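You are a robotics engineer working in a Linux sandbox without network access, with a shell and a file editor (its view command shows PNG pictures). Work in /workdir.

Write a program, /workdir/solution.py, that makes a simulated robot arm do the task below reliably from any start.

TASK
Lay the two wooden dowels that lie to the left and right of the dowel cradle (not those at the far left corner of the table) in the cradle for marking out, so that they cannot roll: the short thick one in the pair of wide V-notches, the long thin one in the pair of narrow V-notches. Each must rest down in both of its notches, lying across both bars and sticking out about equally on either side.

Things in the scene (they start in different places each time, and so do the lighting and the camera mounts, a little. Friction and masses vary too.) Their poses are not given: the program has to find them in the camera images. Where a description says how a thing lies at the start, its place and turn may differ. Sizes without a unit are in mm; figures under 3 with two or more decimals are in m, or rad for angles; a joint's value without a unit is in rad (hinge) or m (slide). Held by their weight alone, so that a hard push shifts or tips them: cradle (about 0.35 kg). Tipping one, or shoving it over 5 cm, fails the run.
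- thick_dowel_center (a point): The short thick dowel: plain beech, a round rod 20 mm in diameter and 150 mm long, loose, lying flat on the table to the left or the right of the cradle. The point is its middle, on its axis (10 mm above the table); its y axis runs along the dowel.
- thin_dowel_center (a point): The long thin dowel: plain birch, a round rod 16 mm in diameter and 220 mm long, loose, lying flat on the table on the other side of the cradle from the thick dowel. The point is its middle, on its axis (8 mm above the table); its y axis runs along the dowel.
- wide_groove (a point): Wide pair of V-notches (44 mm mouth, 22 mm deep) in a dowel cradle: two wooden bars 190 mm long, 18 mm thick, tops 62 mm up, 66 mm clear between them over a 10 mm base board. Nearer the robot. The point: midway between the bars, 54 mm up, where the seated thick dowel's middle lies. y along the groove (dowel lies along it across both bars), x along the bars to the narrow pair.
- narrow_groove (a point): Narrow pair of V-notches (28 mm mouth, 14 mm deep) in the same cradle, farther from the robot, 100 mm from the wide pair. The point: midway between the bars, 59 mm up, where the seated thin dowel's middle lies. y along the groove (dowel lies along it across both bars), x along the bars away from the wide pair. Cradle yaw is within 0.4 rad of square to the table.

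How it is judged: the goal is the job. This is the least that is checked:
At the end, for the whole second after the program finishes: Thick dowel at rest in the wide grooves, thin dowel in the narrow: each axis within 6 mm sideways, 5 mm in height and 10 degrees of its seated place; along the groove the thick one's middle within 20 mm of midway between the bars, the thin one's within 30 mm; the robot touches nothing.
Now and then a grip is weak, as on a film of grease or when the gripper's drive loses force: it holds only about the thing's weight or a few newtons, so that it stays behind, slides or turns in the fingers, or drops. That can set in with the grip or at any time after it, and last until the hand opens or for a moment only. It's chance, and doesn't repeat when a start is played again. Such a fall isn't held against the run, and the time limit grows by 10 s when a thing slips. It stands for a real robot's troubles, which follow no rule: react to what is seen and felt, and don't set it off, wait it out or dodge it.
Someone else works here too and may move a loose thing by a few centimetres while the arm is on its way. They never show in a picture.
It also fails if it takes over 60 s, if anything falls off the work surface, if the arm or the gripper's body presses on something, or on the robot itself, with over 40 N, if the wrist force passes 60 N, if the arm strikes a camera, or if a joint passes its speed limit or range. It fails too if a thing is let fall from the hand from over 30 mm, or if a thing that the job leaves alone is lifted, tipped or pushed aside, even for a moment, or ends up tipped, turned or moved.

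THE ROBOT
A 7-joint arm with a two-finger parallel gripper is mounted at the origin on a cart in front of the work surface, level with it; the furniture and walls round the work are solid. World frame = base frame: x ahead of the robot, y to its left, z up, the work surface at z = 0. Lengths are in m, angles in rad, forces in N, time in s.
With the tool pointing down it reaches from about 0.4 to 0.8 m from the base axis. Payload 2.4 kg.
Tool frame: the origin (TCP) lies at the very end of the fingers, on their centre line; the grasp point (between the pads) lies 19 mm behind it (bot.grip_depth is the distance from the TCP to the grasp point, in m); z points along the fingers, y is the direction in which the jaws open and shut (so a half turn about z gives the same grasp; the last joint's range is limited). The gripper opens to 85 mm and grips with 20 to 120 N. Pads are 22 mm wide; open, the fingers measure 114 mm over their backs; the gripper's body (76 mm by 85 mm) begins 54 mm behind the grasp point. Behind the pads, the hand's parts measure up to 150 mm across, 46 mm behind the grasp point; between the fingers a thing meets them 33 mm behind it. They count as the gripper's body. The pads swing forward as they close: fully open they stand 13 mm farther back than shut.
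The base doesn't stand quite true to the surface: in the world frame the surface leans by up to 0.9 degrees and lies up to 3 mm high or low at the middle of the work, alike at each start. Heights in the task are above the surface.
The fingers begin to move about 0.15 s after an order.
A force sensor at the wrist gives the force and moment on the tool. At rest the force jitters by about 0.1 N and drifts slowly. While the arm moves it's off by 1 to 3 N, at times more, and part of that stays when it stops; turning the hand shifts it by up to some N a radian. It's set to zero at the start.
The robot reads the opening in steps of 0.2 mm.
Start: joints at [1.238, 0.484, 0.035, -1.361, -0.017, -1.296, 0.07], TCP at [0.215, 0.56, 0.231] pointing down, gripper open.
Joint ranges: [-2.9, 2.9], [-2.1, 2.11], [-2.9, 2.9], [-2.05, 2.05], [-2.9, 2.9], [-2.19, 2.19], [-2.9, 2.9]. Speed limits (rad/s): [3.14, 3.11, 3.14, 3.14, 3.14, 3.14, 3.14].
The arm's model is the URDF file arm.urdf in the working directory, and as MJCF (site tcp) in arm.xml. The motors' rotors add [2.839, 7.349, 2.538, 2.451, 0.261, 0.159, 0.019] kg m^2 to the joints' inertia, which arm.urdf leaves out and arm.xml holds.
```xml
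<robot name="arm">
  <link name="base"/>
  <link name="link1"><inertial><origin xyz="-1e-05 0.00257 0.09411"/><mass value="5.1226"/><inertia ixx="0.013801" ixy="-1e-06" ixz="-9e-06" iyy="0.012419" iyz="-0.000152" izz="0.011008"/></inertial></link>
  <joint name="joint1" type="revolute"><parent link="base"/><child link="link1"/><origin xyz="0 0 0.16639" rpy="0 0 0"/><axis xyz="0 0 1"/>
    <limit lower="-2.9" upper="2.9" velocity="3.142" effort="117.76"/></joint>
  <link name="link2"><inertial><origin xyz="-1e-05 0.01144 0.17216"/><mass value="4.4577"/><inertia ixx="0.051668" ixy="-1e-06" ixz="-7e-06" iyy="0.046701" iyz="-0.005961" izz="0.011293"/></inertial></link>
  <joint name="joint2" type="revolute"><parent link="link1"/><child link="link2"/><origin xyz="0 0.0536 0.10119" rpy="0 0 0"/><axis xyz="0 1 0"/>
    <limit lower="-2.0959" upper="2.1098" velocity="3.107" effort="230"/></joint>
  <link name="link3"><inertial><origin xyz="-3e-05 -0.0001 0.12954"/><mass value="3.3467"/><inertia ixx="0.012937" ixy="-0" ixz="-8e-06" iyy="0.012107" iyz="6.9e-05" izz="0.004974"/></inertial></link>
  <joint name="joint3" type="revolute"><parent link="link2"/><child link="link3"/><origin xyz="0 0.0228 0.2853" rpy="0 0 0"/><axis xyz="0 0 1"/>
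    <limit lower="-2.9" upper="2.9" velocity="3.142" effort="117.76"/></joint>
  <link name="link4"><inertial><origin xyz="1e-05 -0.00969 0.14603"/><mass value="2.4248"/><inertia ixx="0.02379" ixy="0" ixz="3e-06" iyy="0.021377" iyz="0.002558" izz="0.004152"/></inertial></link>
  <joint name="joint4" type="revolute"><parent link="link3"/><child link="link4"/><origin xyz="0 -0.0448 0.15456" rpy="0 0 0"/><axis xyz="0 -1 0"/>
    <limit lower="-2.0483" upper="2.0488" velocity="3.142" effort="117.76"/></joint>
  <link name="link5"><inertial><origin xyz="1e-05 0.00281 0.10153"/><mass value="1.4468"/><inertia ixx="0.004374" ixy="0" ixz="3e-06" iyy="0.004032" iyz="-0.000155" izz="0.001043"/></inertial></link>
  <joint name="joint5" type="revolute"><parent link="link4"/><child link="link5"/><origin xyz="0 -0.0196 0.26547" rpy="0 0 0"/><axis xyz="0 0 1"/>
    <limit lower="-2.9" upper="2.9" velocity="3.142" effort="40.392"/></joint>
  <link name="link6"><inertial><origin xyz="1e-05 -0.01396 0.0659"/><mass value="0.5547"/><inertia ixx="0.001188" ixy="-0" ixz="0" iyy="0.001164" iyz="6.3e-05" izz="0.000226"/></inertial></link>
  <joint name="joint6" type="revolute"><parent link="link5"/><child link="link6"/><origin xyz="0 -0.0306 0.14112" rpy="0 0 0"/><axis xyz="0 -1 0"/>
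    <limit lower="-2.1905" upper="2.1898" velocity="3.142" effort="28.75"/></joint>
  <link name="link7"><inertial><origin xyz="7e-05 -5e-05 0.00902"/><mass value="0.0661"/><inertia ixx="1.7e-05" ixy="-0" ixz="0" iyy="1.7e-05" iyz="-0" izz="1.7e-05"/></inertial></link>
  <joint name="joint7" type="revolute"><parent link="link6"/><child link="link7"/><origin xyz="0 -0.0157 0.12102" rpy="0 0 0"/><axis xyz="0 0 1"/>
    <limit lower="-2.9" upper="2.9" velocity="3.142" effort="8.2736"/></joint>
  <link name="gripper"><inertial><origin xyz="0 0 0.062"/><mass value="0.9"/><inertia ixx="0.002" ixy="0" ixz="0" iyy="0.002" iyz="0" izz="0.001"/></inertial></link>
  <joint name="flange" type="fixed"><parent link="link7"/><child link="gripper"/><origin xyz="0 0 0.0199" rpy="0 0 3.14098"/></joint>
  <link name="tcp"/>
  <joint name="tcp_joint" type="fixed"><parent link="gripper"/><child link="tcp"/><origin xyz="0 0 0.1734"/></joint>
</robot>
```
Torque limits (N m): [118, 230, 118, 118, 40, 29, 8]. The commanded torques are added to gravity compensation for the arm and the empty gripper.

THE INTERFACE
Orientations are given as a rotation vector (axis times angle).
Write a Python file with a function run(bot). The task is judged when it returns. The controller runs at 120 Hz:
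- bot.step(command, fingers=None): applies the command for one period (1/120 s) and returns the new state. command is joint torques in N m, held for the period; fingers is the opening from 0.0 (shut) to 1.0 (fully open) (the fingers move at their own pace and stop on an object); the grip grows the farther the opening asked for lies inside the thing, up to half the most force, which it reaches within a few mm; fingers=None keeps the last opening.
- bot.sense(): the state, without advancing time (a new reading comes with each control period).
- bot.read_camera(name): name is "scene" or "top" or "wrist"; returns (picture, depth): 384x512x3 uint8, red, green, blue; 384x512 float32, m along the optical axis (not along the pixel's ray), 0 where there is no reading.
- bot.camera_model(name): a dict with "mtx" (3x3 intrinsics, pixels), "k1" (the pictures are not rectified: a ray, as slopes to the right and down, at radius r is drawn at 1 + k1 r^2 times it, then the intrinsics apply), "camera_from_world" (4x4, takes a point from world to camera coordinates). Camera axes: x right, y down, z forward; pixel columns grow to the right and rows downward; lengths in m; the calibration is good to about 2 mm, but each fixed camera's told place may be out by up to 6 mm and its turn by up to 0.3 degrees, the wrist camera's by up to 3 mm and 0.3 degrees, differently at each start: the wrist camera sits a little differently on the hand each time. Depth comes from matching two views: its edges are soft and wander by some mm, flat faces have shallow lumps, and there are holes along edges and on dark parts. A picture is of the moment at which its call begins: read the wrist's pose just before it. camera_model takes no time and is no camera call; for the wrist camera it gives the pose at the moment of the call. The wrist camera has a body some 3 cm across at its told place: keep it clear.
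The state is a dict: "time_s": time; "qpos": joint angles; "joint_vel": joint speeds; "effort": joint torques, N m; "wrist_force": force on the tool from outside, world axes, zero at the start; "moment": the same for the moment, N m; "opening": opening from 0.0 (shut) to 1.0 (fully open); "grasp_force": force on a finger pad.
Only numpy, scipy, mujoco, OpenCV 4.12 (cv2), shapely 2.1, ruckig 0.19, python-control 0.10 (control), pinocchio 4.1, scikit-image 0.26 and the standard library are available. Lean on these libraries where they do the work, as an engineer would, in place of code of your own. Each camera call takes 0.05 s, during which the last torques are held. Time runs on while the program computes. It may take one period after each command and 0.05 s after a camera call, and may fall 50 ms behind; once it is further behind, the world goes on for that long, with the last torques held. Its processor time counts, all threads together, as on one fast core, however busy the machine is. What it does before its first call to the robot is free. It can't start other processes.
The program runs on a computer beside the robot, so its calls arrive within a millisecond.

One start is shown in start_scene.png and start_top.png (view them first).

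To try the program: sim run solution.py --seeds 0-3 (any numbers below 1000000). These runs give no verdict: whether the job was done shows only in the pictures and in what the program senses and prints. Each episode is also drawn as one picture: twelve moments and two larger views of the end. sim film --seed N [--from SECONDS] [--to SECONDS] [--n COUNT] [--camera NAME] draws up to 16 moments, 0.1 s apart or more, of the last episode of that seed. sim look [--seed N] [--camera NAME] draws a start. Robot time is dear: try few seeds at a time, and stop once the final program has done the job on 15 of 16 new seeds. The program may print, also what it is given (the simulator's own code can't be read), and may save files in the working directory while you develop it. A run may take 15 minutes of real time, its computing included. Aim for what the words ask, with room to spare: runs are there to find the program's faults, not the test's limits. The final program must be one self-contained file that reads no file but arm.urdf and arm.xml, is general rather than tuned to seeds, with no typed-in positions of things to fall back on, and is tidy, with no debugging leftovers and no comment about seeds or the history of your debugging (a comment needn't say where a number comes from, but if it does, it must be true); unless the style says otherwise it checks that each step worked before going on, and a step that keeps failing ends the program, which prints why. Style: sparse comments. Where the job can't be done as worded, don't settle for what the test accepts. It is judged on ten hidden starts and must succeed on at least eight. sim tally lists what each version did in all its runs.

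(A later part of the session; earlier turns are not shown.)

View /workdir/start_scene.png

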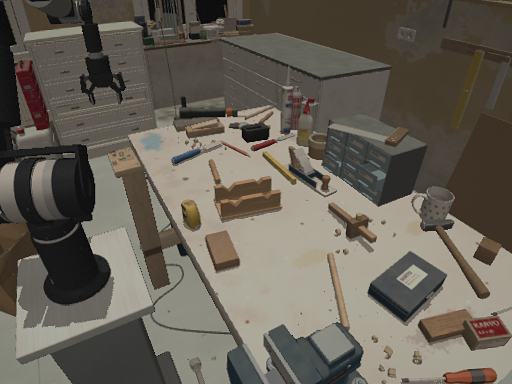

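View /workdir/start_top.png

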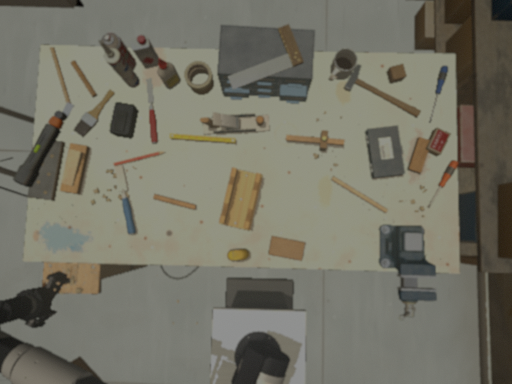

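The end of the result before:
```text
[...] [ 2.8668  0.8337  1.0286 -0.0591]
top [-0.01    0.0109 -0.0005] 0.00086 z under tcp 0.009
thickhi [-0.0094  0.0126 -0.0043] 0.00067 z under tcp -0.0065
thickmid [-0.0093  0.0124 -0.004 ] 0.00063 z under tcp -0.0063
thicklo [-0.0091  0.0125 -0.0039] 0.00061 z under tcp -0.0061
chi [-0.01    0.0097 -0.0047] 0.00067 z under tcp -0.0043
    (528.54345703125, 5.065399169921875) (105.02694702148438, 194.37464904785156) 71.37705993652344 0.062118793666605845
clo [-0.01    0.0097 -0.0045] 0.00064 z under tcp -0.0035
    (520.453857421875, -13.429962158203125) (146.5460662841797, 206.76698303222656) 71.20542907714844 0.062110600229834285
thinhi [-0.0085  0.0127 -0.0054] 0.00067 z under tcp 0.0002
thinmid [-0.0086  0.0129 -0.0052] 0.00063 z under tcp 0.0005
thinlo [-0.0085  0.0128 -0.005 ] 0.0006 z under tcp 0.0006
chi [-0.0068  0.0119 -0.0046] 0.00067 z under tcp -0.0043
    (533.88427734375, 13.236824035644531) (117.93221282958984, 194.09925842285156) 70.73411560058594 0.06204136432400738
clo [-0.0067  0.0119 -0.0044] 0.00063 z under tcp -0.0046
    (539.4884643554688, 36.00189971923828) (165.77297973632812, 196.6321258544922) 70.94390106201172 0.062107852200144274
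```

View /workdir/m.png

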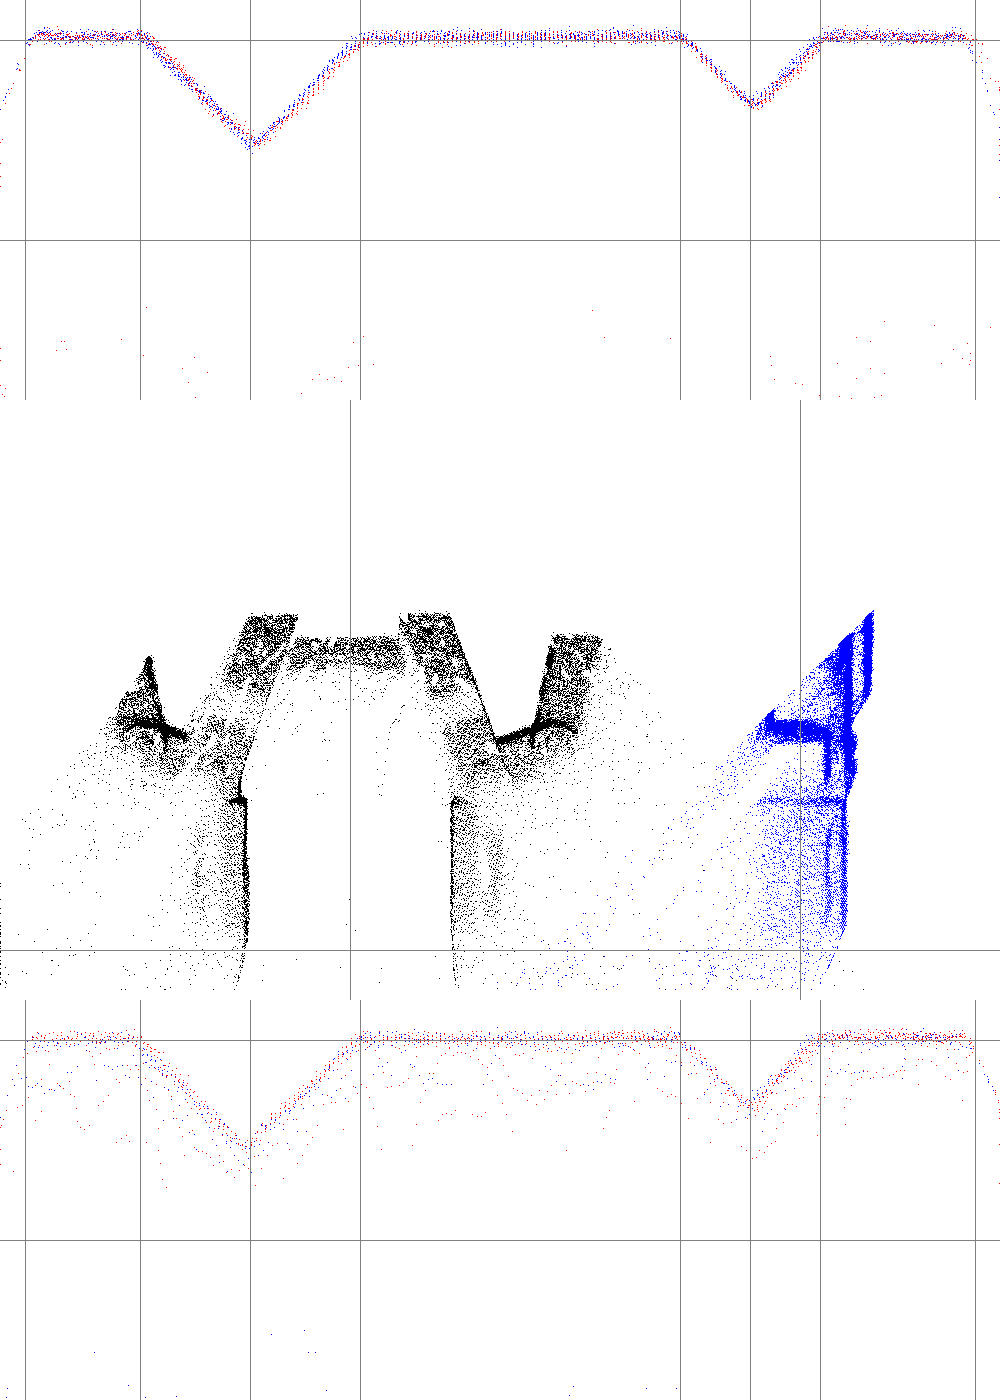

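```bash
cd /workdir; cat > solution.py <<'E'
"""Lay the thick and the thin dowel in their V-notches in the cradle.

The top camera finds things roughly, the wrist camera measures them just before each
grasp and placement, and the wrist force ends each descent.
"""
from dataclasses import dataclass

import cv2
import mujoco
import numpy as np
from ruckig import InputParameter, Ruckig, Synchronization, Trajectory
from scipy.optimize import least_squares
from scipy.spatial import cKDTree
from scipy.spatial.transform import Rotation

DT = 1 / 120
UP = np.array([0.0, 0.0, 1.0])
FULL_OPENING = 0.085
MAX_REACH = 0.8
MAX_SETBACKS = 6

BAR_TOP, BAR_Y, BAR_HALF_LENGTH, BAR_HALF_WIDTH = 0.062, 0.042, 0.095, 0.009
BASE_TOP, BASE_HALF_WIDTH = 0.010, 0.060
WIDE_NOTCH, NARROW_NOTCH = (-0.05, 0.022), (0.05, 0.014)  # place along the bars, depth


class Setback(Exception):
    """A step did not work and may be tried again."""


@dataclass
class Line:
    point: np.ndarray
    axis: np.ndarray

    def split(self, points):
        """Distance of points along the line and away from it."""
        rel = points - self.point
        along = rel @ self.axis
        return along, np.sqrt(np.maximum((rel * rel).sum(-1) - along**2, 0))

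    def at(self, along):
        return self.point + along * self.axis

    def towards(self, direction):
        return Line(self.point, self.axis * np.copysign(1, self.axis @ direction))


@dataclass
class Frame:
    origin: np.ndarray
    axes: np.ndarray

    def local(self, points):
        return (points - self.origin) @ self.axes

    def world(self, points):
        return points @ self.axes.T + self.origin


@dataclass(eq=False)
class Dowel:
    name: str
    radius: float
    length: float
    notch: tuple
    line: Line = None
    first_seen: Line = None
    seated: bool = False
    setbacks: int = 0

    def groove(self, cradle):
        place, depth = self.notch
        seat = np.array([place, 0, BAR_TOP - depth + self.radius * np.sqrt(2)])
        return Line(cradle.world(seat), cradle.axes[:, 1])

    def covers(self, points, margin):
        along, away = self.line.split(points)
        return (away < self.radius + margin) & (abs(along) < self.length / 2 + margin)


def unit(v):
    return v / np.linalg.norm(v)


def thin_out(points, cell):
    keys = np.floor(points / cell).astype(np.int64) @ [1 << 40, 1 << 20, 1]
    return points[np.unique(keys, return_index=True)[1]]


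# ---------------------------------------------------------------- perception

class View:
    """One picture as a point cloud, with each point's height above the table."""

    def __init__(self, model, picture, depth, hand=None):
        self.hand = hand
        step = 1 if hand is None else 2
        mtx = model["mtx"]
        jump = cv2.morphologyEx(depth, cv2.MORPH_GRADIENT, np.ones((3, 3)))
        good = ((depth > 0) & (jump < 7 * depth / mtx[0, 0]))[::step, ::step]
        depth, picture = depth[::step, ::step], picture[::step, ::step]
        rows, cols = np.indices(depth.shape) * step
        drawn = np.dstack([(cols - mtx[0, 2]) / mtx[0, 0], (rows - mtx[1, 2]) / mtx[1, 1]])
        rays = drawn
        for _ in range(3):
            rays = drawn / (1 + model["k1"] * (rays[..., :1] ** 2 + rays[..., 1:] ** 2))
        pose = np.linalg.inv(model["camera_from_world"])
        points = np.dstack([rays * depth[..., None], depth]).reshape(-1, 3) @ pose[:3, :3].T + pose[:3, 3]
        if hand is not None:
            x, _, z = hand.local(points).T
            own = ((abs(x) < 0.016) & (z < 0.004)) | ((abs(x) < 0.04) & (z < -0.045))
            good &= cv2.dilate(own.reshape(depth.shape).astype(np.uint8), np.ones((5, 5))) == 0
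        good = good.ravel() & (points[:, 2] > -0.03) & (points[:, 0] > 0.28)
        self.points = points[good]
        self.plane = self.fit_table()
        self.height = self.points[:, 2] - self.table_z(self.points)
        colour = picture.reshape(-1, 3)[good] + 1.0
        warmth = np.log(colour[:, 0] / colour[:, 2])
        self.warmth = warmth - np.median(warmth[abs(self.height) < 0.003])

    def fit_table(self):
        low = self.points[::7]
        low = low[(low[:, 2] < 0.025) & (np.hypot(low[:, 0], low[:, 1]) < 0.9)]
        if len(low) < 200:
            raise Setback("the table is not in view")
        design = np.c_[low[:, :2], np.ones(len(low))]
        plane = np.array([0, 0, np.percentile(low[:, 2], 35)])
        for band in (0.007, 0.005, 0.003, 0.003, 0.002):
            near = abs(design @ plane - low[:, 2]) < band
            plane = np.linalg.lstsq(design[near], low[near, 2], rcond=None)[0]
        return plane

    def table_z(self, points):
        return points[..., :2] @ self.plane[:2] + self.plane[2]

    def frame_on_table(self, x, y, yaw):
        normal = unit(np.r_[-self.plane[:2], 1])
        across = unit(np.cross(normal, [np.cos(yaw), np.sin(yaw), 0]))
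        origin = np.array([x, y, self.table_z(np.array([x, y]))])
        return Frame(origin, np.column_stack([np.cross(across, normal), across, normal]))


def distance_to_bars(local):
    x, y, z = local.T
    faces = [abs(x) - BAR_HALF_LENGTH, abs(abs(y) - BAR_Y) - BAR_HALF_WIDTH, z - BAR_TOP]
    faces += [(z - BAR_TOP + depth - abs(x - place)) / np.sqrt(2) for place, depth in (WIDE_NOTCH, NARROW_NOTCH)]
    return np.max(faces, axis=0)


def distance_to_cradle(local):
    base = np.max(abs(local) - [BAR_HALF_LENGTH, BASE_HALF_WIDTH, BASE_TOP], axis=1)
    return np.minimum(base, distance_to_bars(local))


def match_bars(view, middle, span):
    """Rough x, y and yaw of the two bars within span of middle, by template matching."""
    cell, half = 0.004, 32
    size = 2 * (int(span / cell) + half) + 1
    corner = np.asarray(middle[:2]) - size * cell / 2
    index = np.floor((view.points[:, :2] - corner) / cell).astype(int)
    inside = ((index >= 0) & (index < size)).all(1)
    index, height = index[inside], view.height[inside]
    evidence = np.zeros((size, size), np.float32)
    evidence[tuple(index[height < 0.03].T)] = -1
    evidence[tuple(index[(height > 0.038) & (height < 0.07)].T)] = 1
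    gx, gy = (np.indices((2 * half + 1,) * 2) - half) * cell
    best = (-np.inf,)
    for yaw in np.arange(-0.72, 0.73, 0.06):
        x, y = gx * np.cos(yaw) + gy * np.sin(yaw), gy * np.cos(yaw) - gx * np.sin(yaw)
        gap = np.maximum(abs(x) - BAR_HALF_LENGTH, abs(abs(y) - BAR_Y) - BAR_HALF_WIDTH)
        template = np.select([gap < 0, (gap > 0.004) & (gap < 0.02)], [1, -0.3]).astype(np.float32)
        _, score, _, (col, row) = cv2.minMaxLoc(cv2.matchTemplate(evidence, template, cv2.TM_CCORR))
        best = max(best, (score, *(corner + (np.array([row, col]) + half + 0.5) * cell), yaw))
    return np.array(best[1:])


def find_cradle(view, middle, span):
    guess = match_bars(view, middle, span)
    points = view.points[(view.height > 0.03) & (view.height < 0.066)]
    points = thin_out(points[distance_to_bars(view.frame_on_table(*guess).local(points)) < 0.012], 0.003)
    if len(points) < 150:
        raise Setback("the cradle is not in view")
    noise = 0.003 if view.hand is None else 0.001
    fit = least_squares(lambda pose: distance_to_bars(view.frame_on_table(*pose).local(points)), guess,
                        loss="cauchy", f_scale=noise, x_scale=[1, 1, 10], max_nfev=15)
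    if np.median(abs(fit.fun)) > 1.5 * noise:
        raise Setback("what is in view does not fit the cradle's shape")
    return view.frame_on_table(*fit.x)


def loose_points(view, cradle):
    """Points that are neither table nor cradle and, from afar, have the colour of wood."""
    keep = (view.height > 0.005) & (view.height < 0.25)
    margin = 0.004
    if view.hand is None:
        keep &= (view.warmth > 0.12) & (view.warmth < 0.9)
        margin = 0.01
    points = view.points[keep]
    return points[distance_to_cradle(cradle.local(points)) > margin]


def principal_line(points):
    spread, axes = np.linalg.eigh(np.cov(points.T))
    return Line(points.mean(0), axes[:, 2]), np.sqrt(abs(spread[1:]))


def rod_candidates(points, dowel):
    """Free-standing straight runs of points of the dowel's length, best first."""
    points = thin_out(points, 0.003)
    tree = cKDTree(points)
    pitch, margin = 0.005, 8
    bins = round(dowel.length / pitch)
    edges = np.arange(-bins - margin, bins + margin + 1) * pitch
    found, used = [], np.zeros(len(points), bool)
    for seed in thin_out(points, 0.02):
        near = tree.query_ball_point(seed, 0.03)
        if len(near) < 15 or used[near].mean() > 0.8:
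            continue
        line, (width, length) = principal_line(points[near])
        if width > 0.008 or length < 0.012:
            continue
        for reach in (0.06, 0.1, dowel.length / 1.5):
            along, away = line.split(points)
            line, _ = principal_line(points[(away < dowel.radius + 0.003) & (abs(along) < reach)])
        along, away = line.split(points)
        core = away < dowel.radius + 0.002
        shell = (away > dowel.radius + 0.007) & (away < dowel.radius + 0.018)
        in_core, in_shell = np.histogram(along[core], edges)[0], np.histogram(along[shell], edges)[0]
        total = np.r_[0, np.cumsum((in_core > 0) & (in_shell < in_core))]
        start = np.arange(margin, len(total) - bins - margin)
        overhang = np.maximum(total[start] - total[start - margin], total[start + bins + margin] - total[start + bins])
        score = (total[start + bins] - total[start]) / bins - 0.4 * overhang / margin
        middle = edges[start[score.argmax()]] + dowel.length / 2
        used |= core & (abs(along - middle) < dowel.length / 2)
        if score.max() > 0.65 and np.hypot(*line.at(middle)[:2]) < MAX_REACH:
            found.append((score.max(), Line(line.at(middle), line.axis)))
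    return [line for _, line in sorted(found, key=lambda item: -item[0])]


def fit_cylinder(points, line, dowel):
    """Axis of a cylinder of the dowel's radius near line, and where along it its surface starts and ends."""
    along, away = line.split(points)
    near = thin_out(points[(away < dowel.radius + 0.006) & (abs(along) < dowel.length / 2 + 0.03)], 0.002)
    if len(near) < 60:
        return None
    normals = np.linalg.svd(line.axis[None])[2][1:]

    def shifted(v):
        return Line(line.point + v[:2] @ normals, unit(line.axis + v[2:] @ normals))

    fit = least_squares(lambda v: shifted(v).split(near)[1] - dowel.radius, np.zeros(4),
                        loss="cauchy", f_scale=0.001, x_scale=[1, 1, 15, 15], max_nfev=20)
    on_surface = abs(fit.fun) < 0.002
    if on_surface.mean() < 0.6:
        return None
    line = shifted(fit.x)
    along = np.sort(line.split(near[on_surface])[0])
    dense = np.flatnonzero(along[6:] - along[:-6] < 0.004)
    if len(dense) < 30:
        return None
    return line, along[dense[0]], along[dense[-1] + 6]


def measure_dowel(points, dowel):
    """The dowel's middle and axis in a close view, or None if it is not wholly in it."""
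    for line in rod_candidates(points, dowel)[:4]:
        fit = fit_cylinder(points, Line(line.point - 0.7 * dowel.radius * UP, line.axis), dowel)
        if fit is not None:
            line, start, end = fit
            if abs(end - start - dowel.length) < 0.014:
                return Line(line.at((start + end) / 2), line.axis)
    return None


def measure_in_hand(points, hand, dowel):
    """Axis of the held dowel and the distance to its end on the camera's side, in the tool frame."""
    local = hand.local(points)
    grip = np.array([0, 0, -0.008])
    rel = local - grip
    reach = np.linalg.norm(rel, axis=1)
    rel = rel[(abs(rel[:, 1]) < dowel.radius + 0.004) & (rel[:, 0] > 0.015) & (reach < dowel.length / 2)]
    if len(rel) < 60:
        return None
    pitch = np.median(np.arctan2(rel[:, 2] + 0.7 * dowel.radius, rel[:, 0]))
    line, _ = principal_line(rel[abs(rel @ [-np.sin(pitch), 0, np.cos(pitch)]) < 0.02] + grip)
    line = line.towards([1, 0, 0])
    line.point = line.at(line.split(grip)[0]) + [0, 0, 0.7 * dowel.radius]
    fit = fit_cylinder(local, line, dowel)
    return None if fit is None else (fit[0], fit[2])


# -------------------------------------------------------------------- motion

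def hand_axes(direction):
    """Tool axes with x along direction, the jaws level and the fingers pointing down."""
    jaws = unit(np.cross(direction, UP))
    return np.column_stack([direction, jaws, np.cross(direction, jaws)])


class Arm:
    """Computed-torque control of a pose (radius, azimuth, height, spin, sideways tilt, outward tilt)."""

    BANDWIDTH = np.array([28, 28, 28, 28, 34, 34, 40])
    FRICTION = np.array([2.0, 3.5, 0.0, 2.2, 0.4, 0.4, 0.12])
    SPEED = np.array([0.3, 1.1, 0.35, 2.0, 0.8, 0.8])
    ACCELERATION = np.array([1.2, 2.4, 1.5, 6.0, 3.0, 3.0])
    MOVED_JOINTS = [0, 1, 3, 4, 5, 6]
    WRIST_TO_TCP = 0.314
    WRIST_RADIUS = (0.46, 0.74)  # keeps the elbow off its stop and short of straight
    MAX_SPIN = 2.6
    DOWN = np.diag([1.0, -1.0, -1.0])

    def __init__(self, bot):
        self.bot = bot
        self.model = mujoco.MjModel.from_xml_path("arm.xml")
        self.model.opt.gravity[:] = 0
        self.data = mujoco.MjData(self.model)
        self.state = bot.sense()
        self.q, self.qd = self.state["qpos"].copy(), np.zeros(7)
        self.integral = np.zeros(7)
        self.jaws = FULL_OPENING
        self.pose = self.pose_of(self.hand)

    @property
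    def hand(self):
        return self.forward(self.state["qpos"])

    @property
    def opening(self):
        return self.state["opening"] * FULL_OPENING

    def forward(self, q):
        self.data.qpos[:] = q
        mujoco.mj_kinematics(self.model, self.data)
        return Frame(self.data.site_xpos[0].copy(), self.data.site_xmat[0].reshape(3, 3).copy())

    def inverse(self, target):
        q, jac = self.q.copy(), np.zeros((6, 7))
        for _ in range(2):
            hand = self.forward(q)
            mujoco.mj_comPos(self.model, self.data)
            mujoco.mj_jacSite(self.model, self.data, jac[:3], jac[3:], 0)
            turn = Rotation.from_matrix(target.axes @ hand.axes.T).as_rotvec()
            error = np.r_[target.origin - hand.origin, turn]
            q[self.MOVED_JOINTS] += np.linalg.lstsq(jac[:, self.MOVED_JOINTS], error, rcond=1e-3)[0]
        return q

    def frame_of(self, pose):
        radius, azimuth, z, spin, *tilt = pose
        swing, lean, turn = Rotation.from_rotvec([azimuth * UP, [*tilt, 0], spin * UP]).as_matrix()
        return Frame(swing @ [radius, 0, z], swing @ lean @ turn @ self.DOWN)

    def pose_of(self, frame):
        """The pose for a hand frame, leaning the hand as far as is needed to reach it."""
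        x, y, z = frame.origin
        radius, azimuth = np.hypot(x, y), np.arctan2(y, x)
        axes = Rotation.from_rotvec(-azimuth * UP).as_matrix() @ frame.axes @ self.DOWN
        lean = Rotation.align_vectors([axes[:, 2]], [UP])[0]
        spin = (lean.inv() * Rotation.from_matrix(axes)).as_rotvec()[2]
        sideways, outward, _ = lean.as_rotvec()
        limits = np.arcsin(np.clip((np.array(self.WRIST_RADIUS) - radius) / self.WRIST_TO_TCP, -1, 1))
        return np.array([radius, azimuth, z, spin, sideways, np.clip(outward, *limits)])

    def turn_cost(self, frame):
        spin = self.pose_of(frame)[3]
        return np.inf if abs(spin) > self.MAX_SPIN else abs(spin - self.pose[3]) + 0.5 * abs(spin)

    def servo(self, q):
        qd = (q - self.q) / DT
        error = self.q - self.state["qpos"]
        rate_error = (qd + self.qd) / 2 - self.state["joint_vel"]
        self.data.qpos[:], self.data.qvel[:] = self.state["qpos"], qd
        mujoco.mj_forward(self.model, self.data)
        inertia = np.zeros((7, 7))
        mujoco.mj_fullM(self.model, self.data, inertia)
        w = self.BANDWIDTH
        self.integral += inertia @ (0.15 * w**3 * error) * DT
        torque = inertia @ ((qd - self.qd) / DT + w**2 * error + 1.8 * w * rate_error)
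        torque += self.data.qfrc_bias + self.integral + self.FRICTION * np.tanh(qd / 0.03)
        self.q, self.qd = q, qd
        self.state = self.bot.step(torque, self.jaws / FULL_OPENING)

    def hold(self, seconds):
        self.qd = np.zeros(7)
        for _ in range(round(seconds / DT)):
            self.servo(self.q)

    def move(self, target, speed=None, force=None):
        """Move the hand to target. Returns True if it stopped early because the wrist felt force."""
        self.state = self.bot.sense()
        goal = self.pose_of(target)
        plan = InputParameter(6)
        plan.current_position, plan.target_position = self.pose, goal
        plan.max_velocity = self.SPEED * (1 if speed is None else speed / self.SPEED[2])
        plan.max_acceleration = self.ACCELERATION * (1 if force is None else 0.4)
        plan.max_jerk = 10 * self.ACCELERATION
        plan.synchronization = Synchronization.Phase
        path = Trajectory(6)
        Ruckig(6).calculate(plan, path)
        unloaded, load = self.state["wrist_force"], np.zeros(3)
        for t in np.arange(DT, path.duration + DT, DT):
            self.pose = np.array(path.at_time(min(t, path.duration))[0])
            self.servo(self.inverse(self.frame_of(self.pose)))
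            load += 0.5 * (self.state["wrist_force"] - unloaded - load)
            if force is not None and (load[2] > force or np.linalg.norm(load) > force + 6):
                self.hold(DT)
                return True
        return False

    def shift(self, offset, **limits):
        hand = self.frame_of(self.pose)
        return self.move(Frame(hand.origin + offset, hand.axes), **limits)

    def set_jaws(self, width):
        """Order an opening and wait until the fingers have stopped."""
        self.jaws = width
        self.hold(0.22)
        for _ in range(25):
            before = self.opening
            self.hold(0.06)
            if abs(self.opening - before) < 0.0003:
                break

    def look(self, camera="wrist"):
        self.hold(0.15)
        hand = self.hand if camera == "wrist" else None
        model = self.bot.camera_model(camera)
        return View(model, *self.bot.read_camera(camera), hand)


# ---------------------------------------------------------------------- task

def crowding(hand, opening, points):
    """How many of the points lie where the hand is or passes on its way down."""
    x, y, z = hand.local(points).T
    fingers = (abs(x) < 0.016) & (abs(y) < opening / 2 + 0.019) & (z < 0.002)
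    links = (abs(x) < 0.025) & (abs(y) < 0.078) & (z < -0.036)
    body = (abs(x) < 0.048) & (abs(y) < 0.048) & (z < -0.065)
    camera = (abs(x - 0.076) < 0.03) & (abs(y) < 0.04) & (z < -0.11)
    return np.count_nonzero(fingers | links | body | camera)


class Job:
    LOOK_DISTANCE = 0.14
    HOVER_DISTANCE = 0.06
    END_IN_VIEW = 0.09  # the wrist camera sees a held dowel's end up to here

    def __init__(self, bot):
        self.arm = Arm(bot)
        self.grip_depth = bot.grip_depth
        self.parked = self.arm.hand
        self.dowels = [Dowel("thick dowel", 0.010, 0.150, WIDE_NOTCH), Dowel("thin dowel", 0.008, 0.220, NARROW_NOTCH)]
        self.cradle = self.clutter = None

    def survey(self):
        view = self.arm.look("top")
        self.cradle = find_cradle(view, (0.58, 0.0), 0.28)
        self.clutter = thin_out(view.points[(view.height > 0.03) & (view.height < 0.35)], 0.008)
        for dowel in self.dowels:
            self.spot(dowel, view)
            dowel.first_seen = dowel.line

    def points_without_other(self, view, dowel):
        points = loose_points(view, self.cradle)
        for other in self.dowels:
            if other is not dowel and other.seated:
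                points = points[~other.covers(points, 0.005)]
        return points

    def spot(self, dowel, view):
        candidates = rod_candidates(self.points_without_other(view, dowel), dowel)
        if not candidates:
            raise Setback(f"the top camera does not show the {dowel.name}")
        dowel.line = candidates[0]

    def travel(self, target, sweep=0.1, hang=0.0):
        """Go to target, high enough to clear the clutter within sweep of the way."""
        arm = self.arm
        way = [arm.frame_of(pose).origin[:2] for pose in np.linspace(arm.pose, arm.pose_of(target), 15)]
        near = cKDTree(way).query(self.clutter[:, :2])[0] < sweep
        safe = max(self.clutter[near, 2].max(initial=0), self.cradle.origin[2] + BAR_TOP) + 0.03 + hang
        if arm.pose[2] < safe - 0.005:
            arm.shift((safe - arm.pose[2]) * UP)
        if target.origin[2] < safe - 0.005:
            arm.move(Frame(np.r_[target.origin[:2], safe], target.axes))
        arm.move(target)

    def hand_over(self, line, height):
        level = unit(line.axis * [1, 1, 0])
        options = [Frame(line.point + height * UP, hand_axes(sign * level)) for sign in (1, -1)]
        return min(options, key=self.arm.turn_cost)

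    def update_cradle(self, view):
        self.cradle = find_cradle(view, self.cradle.origin, 0.06)

    def sight(self, dowel, height):
        """Look at where the dowel is thought to be. Returns the view if it is there."""
        self.travel(self.hand_over(dowel.line, height))
        view = self.arm.look()
        line = measure_dowel(self.points_without_other(view, dowel), dowel)
        if line is None:
            return None
        dowel.line = line
        return view

    def locate(self, dowel):
        self.arm.jaws = FULL_OPENING
        view = self.sight(dowel, self.LOOK_DISTANCE)
        if view is None and self.sight(dowel, 2 * self.LOOK_DISTANCE):
            view = self.sight(dowel, self.LOOK_DISTANCE)
        if view is None:
            self.travel(self.parked)
            overview = self.arm.look("top")
            self.update_cradle(overview)
            self.spot(dowel, overview)
            view = self.sight(dowel, self.LOOK_DISTANCE)
        if view is None:
            raise Setback("it is not to be seen")
        return view

    def plan_grasp(self, dowel, view):
        """The least crowded grasp, near the middle: hand frame at the dowel's axis, opening, offset."""
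        things = view.points[view.height > 0.005]
        things = things[~dowel.covers(things, 0.005) & (np.linalg.norm(things - dowel.line.point, axis=1) < 0.2)]
        things = np.vstack([thin_out(things, 0.003), self.clutter[self.clutter[:, 2] > 0.09]])
        level = unit(dowel.line.axis * [1, 1, 0])
        direction = unit(level + UP * np.clip(dowel.line.axis[2] / (dowel.line.axis @ level), -0.5, 0.5))
        options = []
        for sign in (1, -1):
            axes = hand_axes(sign * direction)
            turn = self.arm.turn_cost(Frame(dowel.line.point, axes))
            for offset in (0, -0.01, 0.01, -0.02, 0.02, -0.035, 0.035, -0.055, 0.055):
                hand = self.arm.frame_of(self.arm.pose_of(Frame(dowel.line.at(sign * offset), axes)))
                deep = Frame(hand.world(self.grip_depth * UP), hand.axes)
                for play, penalty in ((0.026, 0), (0.013, 4)):
                    opening = 2 * dowel.radius + play
                    cost = crowding(deep, opening, things) + 500 * abs(offset) + penalty + 2 * turn
                    options.append((cost, hand, opening, offset))
        return min(options, key=lambda option: option[0])[1:]

    def pick(self, dowel):
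        """Grasp and lift the dowel. Returns where its middle should lie along tool x."""
        arm = self.arm
        grasp, arm.jaws, offset = self.plan_grasp(dowel, self.locate(dowel))
        down = grasp.axes[:, 2]
        if arm.hand.axes[:, 0] @ grasp.axes[:, 0] < 0.8:
            self.travel(Frame(grasp.origin - self.LOOK_DISTANCE * down, grasp.axes))
        arm.move(Frame(grasp.origin - self.HOVER_DISTANCE * down, grasp.axes))

        line = dowel.line.towards(grasp.axes[:, 0])
        fit = fit_cylinder(self.points_without_other(arm.look(), dowel), line, dowel)
        if fit is None or line.split(fit[0].point)[1] > 0.004 or fit[0].axis @ line.axis < 0.995:
            raise Setback("it has moved")
        if abs(min(fit[2] - offset, 0.108) - min(dowel.length / 2 - offset, 0.108)) > 0.01:
            raise Setback("it has moved along its length")

        touched = arm.move(Frame(grasp.origin, grasp.axes), speed=0.1, force=8)
        if not touched:
            arm.hold(0.05)
            touched = arm.shift(self.grip_depth * down, speed=0.025, force=4)
        if touched:
            if grasp.local(arm.hand.origin)[2] < 0.004:
                raise Setback("the fingers met something on the way down")
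            arm.shift(-0.004 * down)  # the pads swing forward as they close
        arm.set_jaws(0.0)
        if not self.holding(dowel) or arm.state["grasp_force"] < 15:
            arm.set_jaws(2 * dowel.radius + 0.013)
            raise Setback("the fingers have no firm hold of it")
        arm.shift(0.09 * UP)
        return -offset

    def holding(self, dowel):
        return self.arm.jaws == 0 and dowel.radius < self.arm.opening < 2 * dowel.radius + 0.004

    def check_hold(self, dowel, view, middle):
        """The held dowel's middle and axis in the tool frame."""
        if not self.holding(dowel):
            raise Setback("it slipped out of the fingers")
        fit = measure_in_hand(self.points_without_other(view, dowel), view.hand, dowel)
        if fit is None:
            raise Setback("it is not seen in the fingers")
        line, end = fit
        if end < self.END_IN_VIEW or end > dowel.length / 2 + middle:
            middle = end - dowel.length / 2
        return Line(line.at(middle), line.axis)

    def hand_for(self, held, goal):
        """The hand frame that lays the held dowel on the line goal."""
        options = []
        for direction in (goal.axis, -goal.axis):
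            axes = hand_axes(direction)
            axes = Rotation.align_vectors([direction], [axes @ held.axis])[0].as_matrix() @ axes
            axes = self.arm.frame_of(self.arm.pose_of(Frame(goal.point, axes))).axes
            options.append(Frame(goal.point - axes @ held.point, axes))
        return min(options, key=self.arm.turn_cost)

    def seating_frame(self, dowel, held):
        """The hand frame that seats the dowel, with the fingers kept clear of the bars."""
        offset = held.point @ held.axis
        excess = offset - np.clip(offset, -0.012, 0.012)
        if abs(excess) > 0.015 or abs(held.axis[2]) > 0.4:
            raise Setback("it sits too far off in the fingers")
        return self.hand_for(Line(held.at(-excess), held.axis), dowel.groove(self.cradle))

    def carry(self, dowel, held, target):
        hang = dowel.length / 2 * abs(held.axis[2])
        self.travel(target, sweep=dowel.length / 2 + 0.02, hang=hang)

    def place(self, dowel, middle):
        arm = self.arm
        self.held = held = self.check_hold(dowel, arm.look(), middle)
        seat = self.seating_frame(dowel, held)
        dowel.line = dowel.groove(self.cradle)
        self.carry(dowel, held, Frame(seat.origin + 0.075 * UP, seat.axes))
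        hover = BAR_TOP + dowel.radius + 0.012 - self.cradle.local(dowel.line.point)[2]
        for attempt in range(4):
            view = arm.look()
            self.held = held = self.check_hold(dowel, view, middle)
            self.update_cradle(view)
            seat, before = self.seating_frame(dowel, held), seat
            arm.move(Frame(seat.origin + hover * UP, seat.axes))
            if attempt > 0 and np.linalg.norm(seat.origin - before.origin) < 0.003:
                break
        else:
            raise Setback("the notches or the dowel keep moving")

        if not arm.shift((0.005 - hover) * UP, speed=0.08, force=6):
            arm.hold(0.05)
            arm.shift(-0.009 * UP, speed=0.015, force=3)
        if arm.hand.origin[2] > seat.origin[2] + 0.006:
            raise Setback("it does not go down into the notches")
        dowel.line = dowel.groove(self.cradle)
        self.release(dowel)

    def release(self, dowel):
        self.arm.set_jaws(2 * dowel.radius + 0.02)
        self.arm.shift(0.05 * UP)

    def put_back(self, dowel):
        """Lay a badly held dowel where it first lay, to be grasped afresh."""
        arm, held = self.arm, self.held
        pitch = np.clip(np.arcsin(held.axis[2]), -0.5, 0.5)
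        level = Line(dowel.first_seen.point, unit(dowel.first_seen.axis * [1, 1, 0]))
        rest = self.hand_for(Line(held.point, np.array([np.cos(pitch), 0, np.sin(pitch)])), level)
        self.carry(dowel, held, Frame(rest.origin + 0.1 * UP, rest.axes))
        if not arm.shift(-0.07 * UP, speed=0.08, force=10):
            arm.shift(-0.05 * UP, speed=0.03, force=10)
        dowel.line = level
        self.release(dowel)

    def inspect(self):
        """Look at the cradle and note which dowels lie properly in it."""
        self.arm.jaws = FULL_OPENING
        self.travel(self.hand_over(Line(self.cradle.origin, self.cradle.axes[:, 1]), 0.22))
        view = self.arm.look()
        self.update_cradle(view)
        points = loose_points(view, self.cradle)
        for dowel in self.dowels:
            groove = dowel.groove(self.cradle)
            fit = fit_cylinder(points, groove, dowel)
            dowel.seated = False
            if fit is not None:
                line, start, end = fit
                dowel.line = Line(line.at((start + end) / 2), line.axis)
                over_bars = np.array([line.at(-BAR_Y), line.at(BAR_Y)])
                dowel.seated = (groove.split(over_bars)[1].max() < 0.003 and abs(start + end) / 2 < 0.008
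                                and abs(end - start - dowel.length) < 0.014)

    def lay(self, dowel):
        self.held = Line(np.array([0, 0, -dowel.radius]), np.array([1.0, 0, 0]))
        try:
            self.place(dowel, self.pick(dowel))
            self.inspect()
            if not dowel.seated:
                raise Setback("it does not lie properly in its notches")
        except Setback as setback:
            print(f"{dowel.name}: {setback}")
            dowel.setbacks += 1
            if self.holding(dowel):
                self.put_back(dowel)
            if dowel.setbacks >= MAX_SETBACKS:
                raise Setback(f"the {dowel.name} failed {MAX_SETBACKS} times, last because {setback}") from None

    def run(self):
        for attempt in range(3):
            try:
                self.survey()
                break
            except Setback:
                if attempt == 2:
                    raise
        self.dowels.sort(key=lambda dowel: -dowel.line.point[1])
        while pending := [dowel for dowel in self.dowels if not dowel.seated]:
            self.lay(pending[0])


def run(bot):
    job = Job(bot)
    try:
        job.run()
        print("Both dowels lie in their notches.")
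    except Setback as setback:
        print(f"Stopped: {setback}")
    job.arm.hold(0.2)
E
cat > off1.py <<'E'
import pickle,glob,time,numpy as np
from solution import *
np.set_printoptions(precision=4,suppress=True)
D=[Dowel("thick", 0.010, 0.150, WIDE_NOTCH), Dowel("thin", 0.008, 0.220, NARROW_NOTCH)]
for f in sorted(glob.glob('data/c0*')):
    o=pickle.load(open(f,'rb'));t=time.process_time();v=View(*o['top']);t1=time.process_time();c=find_cradle(v,(.58,0),.28);t2=time.process_time()
    print(c.origin,c.axes[:,0]);p=loose_points(v,c)
    for d in D: print('  ',d.name,[(l.point,l.axis) for l in rod_candidates(p,d)])
    print(t1-t,t2-t1,time.process_time()-t2)
V,log=pickle.load(open(sorted(glob.glob('data/c1*'))[-1],'rb'))
for tag,n,m,im,d,T,s in V[1:]:
    t=time.process_time();v=View(m,im,d,Frame(*T));t1=time.process_time()
    if tag[0]=='c':
        c=find_cradle(v,c.origin,.06);print(tag,c.origin,c.axes[:,0],len(loose_points(v,c)),end=' ')
        l=c.local(v.points);k=(abs(l[:,2]-.01)<.002)&(abs(l[:,0])<.08)&(abs(l[:,1])<.08);print(np.percentile(l[k,1],[.1,99.9]),end='')
    else:
        p=loose_points(v,c);print(tag,[measure_dowel(p,x) for x in D],end=' ')
        x=D[tag.startswith('thin')];l=measure_dowel(p,x)
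        if l: print(fit_cylinder(p,l,x)[1:],l.point[2]-v.table_z(l.point),end='')
    print(' t',round(t1-t,3),round(time.process_time()-t1,3))
E
OMP_NUM_THREADS=1 python3 off1.py
```

```text
[ 0.5067 -0.1378  0.0043] [ 0.9983  0.0585 -0.0085]
   thick [(array([ 0.5967, -0.2986,  0.0185]), array([-0.8878,  0.4602,  0.0087])), (array([ 0.7779, -0.156 ,  0.035 ]), array([-0.089 ,  0.9736, -0.2101])), (array([0.6352, 0.4475, 0.0162]), array([-0.4469,  0.8945, -0.0124])), (array([0.6352, 0.4475, 0.0162]), array([-0.4469,  0.8945, -0.0124])), (array([ 0.3198, -0.0929,  0.0355]), array([-0.0034,  0.9998, -0.0218])), (array([ 0.3199, -0.0927,  0.0356]), array([-0.005 ,  0.9997, -0.0244])), (array([ 0.5701, -0.4699,  0.0216]), array([-0.9829,  0.1837,  0.0137])), (array([0.7084, 0.2532, 0.0191]), array([-0.1234,  0.9919,  0.0309])), (array([ 0.3211, -0.0575,  0.0351]), array([-0.0941, -0.9954,  0.0167])), (array([0.7028, 0.3017, 0.0205]), array([-0.1055, -0.9942,  0.0187])), (array([ 0.3568, -0.0861,  0.0325]), array([0.0013, 1.    , 0.0055]))]
   thin [(array([0.515 , 0.17  , 0.0197]), array([-0.4792, -0.8777, -0.0037])), (array([0.7061, 0.2747, 0.0217]), array([-0.0061,  0.998 ,  0.0625])), (array([ 0.6236, -0.3127,  0.0188]), array([-0.8844,  0.4665,  0.0128])), (array([0.7043, 0.2793, 0.0209]), array([-0.0401,  0.9992,  0.002 ])), (array([0.712 , 0.2722, 0.0185]), array([-0.0206, -0.9998, -0.0046])), (array([0.6408, 0.4352, 0.0155]), array([-0.3655,  0.9301,  0.037 ]))]
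0.02637771 0.024082639000000017 0.20602223800000002
[ 0.559  -0.0002  0.004 ] [ 0.9674 -0.253  -0.0086]
   thick [(array([0.7337, 0.2545, 0.0215]), array([-0.0101,  0.9997,  0.0243])), (array([ 0.4696, -0.1832,  0.017 ]), array([-0.2046, -0.9787, -0.0153])), (array([0.6552, 0.4578, 0.0167]), array([-0.2948,  0.9552,  0.0244])), (array([0.655 , 0.4585, 0.0167]), array([-0.2942,  0.9554,  0.0238])), (array([0.7189, 0.1639, 0.0159]), array([-0.0065, -0.9994,  0.033 ]))]
   thin [(array([0.4486, 0.4051, 0.0227]), array([-0.9252,  0.3795,  0.006 ])), (array([ 0.75  , -0.1636,  0.0335]), array([-0.0457, -0.9933,  0.1058])), (array([0.6594, 0.4441, 0.0164]), array([-0.2942,  0.9554,  0.0238])), (array([ 0.7499, -0.1619,  0.0347]), array([-0.0506, -0.9898,  0.1332])), (array([ 0.7499, -0.1619,  0.0347]), array([-0.0506, -0.9898,  0.1332])), (array([ 0.75  , -0.1595,  0.0346]), array([-0.0518, -0.9889,  0.1394])), (array([0.7297, 0.2076, 0.0189]), array([-0.133 , -0.991 , -0.0147])), (array([ 0.4767, -0.152 ,  0.0188]), array([-0.2132, -0.9766, -0.0273])), (array([ 0.4758, -0.1535,  0.0177]), array([-0.2059, -0.9785, -0.0135])), (array([ 0.4758, -0.1535,  0.0176]), array([-0.2059, -0.9785, -0.0135])), (array([0.7231, 0.1649, 0.0181]), array([-0.1408, -0.9899, -0.0146])), (array([ 0.7482, -0.1936,  0.0387]), array([ 0.04  ,  0.9985, -0.0365]))]
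0.01417822099999999 0.020441895000000043 0.21317738399999997
[ 0.5127 -0.0245 -0.003 ] [ 0.9429  0.3331 -0.003 ]
   thick [(array([ 0.4286, -0.3121,  0.0102]), array([-0.9588,  0.2841, -0.0077])), (array([ 0.5577, -0.4314,  0.0133]), array([-0.9918,  0.1266, -0.0175])), (array([ 0.3185, -0.0791,  0.0275]), array([-0.0497,  0.9987,  0.0106])), (array([ 0.5595, -0.4511,  0.0127]), array([-0.9996, -0.0125, -0.0267]))]
   thin [(array([0.5736, 0.3464, 0.0134]), array([-0.959 , -0.283 ,  0.0122])), (array([ 0.7469, -0.2074,  0.0263]), array([-0.1105,  0.9903, -0.0841])), (array([ 0.7467, -0.208 ,  0.0269]), array([-0.1101,  0.9892, -0.0965])), (array([ 0.457 , -0.3196,  0.011 ]), array([-0.9592,  0.2827, -0.008 ])), (array([ 0.4579, -0.3202,  0.0108]), array([-0.9577,  0.2878, -0.005 ])), (array([ 0.4577, -0.3201,  0.0109]), array([-0.958 ,  0.2867, -0.0058])), (array([ 0.4579, -0.3202,  0.0108]), array([-0.9577,  0.2878, -0.005 ])), (array([ 0.4577, -0.3201,  0.0109]), array([-0.958 ,  0.2867, -0.0058])), (array([ 0.4583, -0.3203,  0.0109]), array([-0.9571,  0.2896, -0.0039])), (array([ 0.4596, -0.3202,  0.0111]), array([-0.9631,  0.2685, -0.018 ])), (array([ 0.4611, -0.3205,  0.0111]), array([-0.9604,  0.2784, -0.0095])), (array([ 0.4576, -0.3199,  0.011 ]), array([-0.9582,  0.2862, -0.0063]))]
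0.013039980000000062 0.018155323999999973 0.21532560600000006
[ 0.5278  0.0147 -0.0006] [ 0.9374 -0.3479 -0.0128]
   thick [(array([ 0.4209, -0.2858,  0.0116]), array([-0.8839,  0.4674,  0.0156])), (array([0.7927, 0.105 , 0.0421]), array([-0.3146,  0.7655,  0.5613])), (array([0.6859, 0.2575, 0.0151]), array([-0.28  ,  0.9598, -0.0188])), (array([ 0.5554, -0.4576,  0.015 ]), array([-0.9979,  0.0625,  0.0193])), (array([0.6877, 0.2546, 0.0158]), array([-0.2889,  0.9569, -0.029 ])), (array([0.759 , 0.0992, 0.0228]), array([-0.0799,  0.9956,  0.0494]))]
   thin [(array([0.4856, 0.3903, 0.0171]), array([-0.6754,  0.7375,  0.0081])), (array([0.6655, 0.3059, 0.016 ]), array([-0.3197,  0.9475,  0.0095])), (array([0.6755, 0.295 , 0.0149]), array([-0.2931,  0.9552, -0.0418])), (array([ 0.4448, -0.299 ,  0.0116]), array([-0.8789,  0.4768,  0.0168])), (array([ 0.4466, -0.2982,  0.0119]), array([-0.8907,  0.4545,  0.0106])), (array([0.6743, 0.2988, 0.0147]), array([-0.2928,  0.9553, -0.0418])), (array([0.6751, 0.2959, 0.0149]), array([-0.2946,  0.9548, -0.0404]))]
0.013331910999999863 0.019942794999999958 0.31765174500000004
thickhi [Line(point=array([ 0.4217, -0.2874,  0.0035]), axis=array([-0.8811,  0.4728,  0.0119])), None] (np.float64(-0.07265788323498175), np.float64(0.0726578838601062)) 0.010132708297139314 t 0.007 0.054
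thickmid [Line(point=array([ 0.422 , -0.2875,  0.0038]), axis=array([-0.8798,  0.4751,  0.0123])), None] (np.float64(-0.07336922905893112), np.float64(0.07336922893539552)) 0.010197626391423744 t 0.006 0.033
thicklo [Line(point=array([ 0.4222, -0.2877,  0.0039]), axis=array([-0.8803,  0.4743,  0.0117])), None] (np.float64(-0.07421667534832864), np.float64(0.07421667536557323)) 0.010219555470288827 t 0.006 0.021
chi [ 0.5291  0.0062 -0.0044] [ 0.9459 -0.3243 -0.0127] 1993 [-0.0332  0.0558] t 0.005 0.021
clo [ 0.5293  0.0067 -0.0042] [ 0.9453 -0.326  -0.0127] 1523 [-0.0337  0.0559] t 0.005 0.022
thinhi [Line(point=array([0.578 , 0.5501, 0.0126]), axis=array([-0.9954,  0.0273,  0.0921])), Line(point=array([0.4888, 0.393 , 0.0083]), axis=array([-0.6879,  0.7256,  0.0147]))] (np.float64(-0.10812725963794487), np.float64(0.10812725945700939)) 0.008117229109156514 t 0.005 0.04
thinmid [None, Line(point=array([0.4889, 0.3929, 0.0086]), axis=array([-0.6877,  0.7259,  0.0144]))] (np.float64(-0.1085488681225125), np.float64(0.10854886813928738)) 0.008213794813812368 t 0.006 0.021
thinlo [None, None]  t 0.006 0.024
chi [ 0.5303  0.0072 -0.0044] [ 0.945  -0.3269 -0.0102] 2733 [-0.0555  0.0331] t 0.005 0.021
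clo [ 0.5301  0.0067 -0.0042] [ 0.9454 -0.3257 -0.0103] 535 [-0.0559  0.0332] t 0.005 0.022
```

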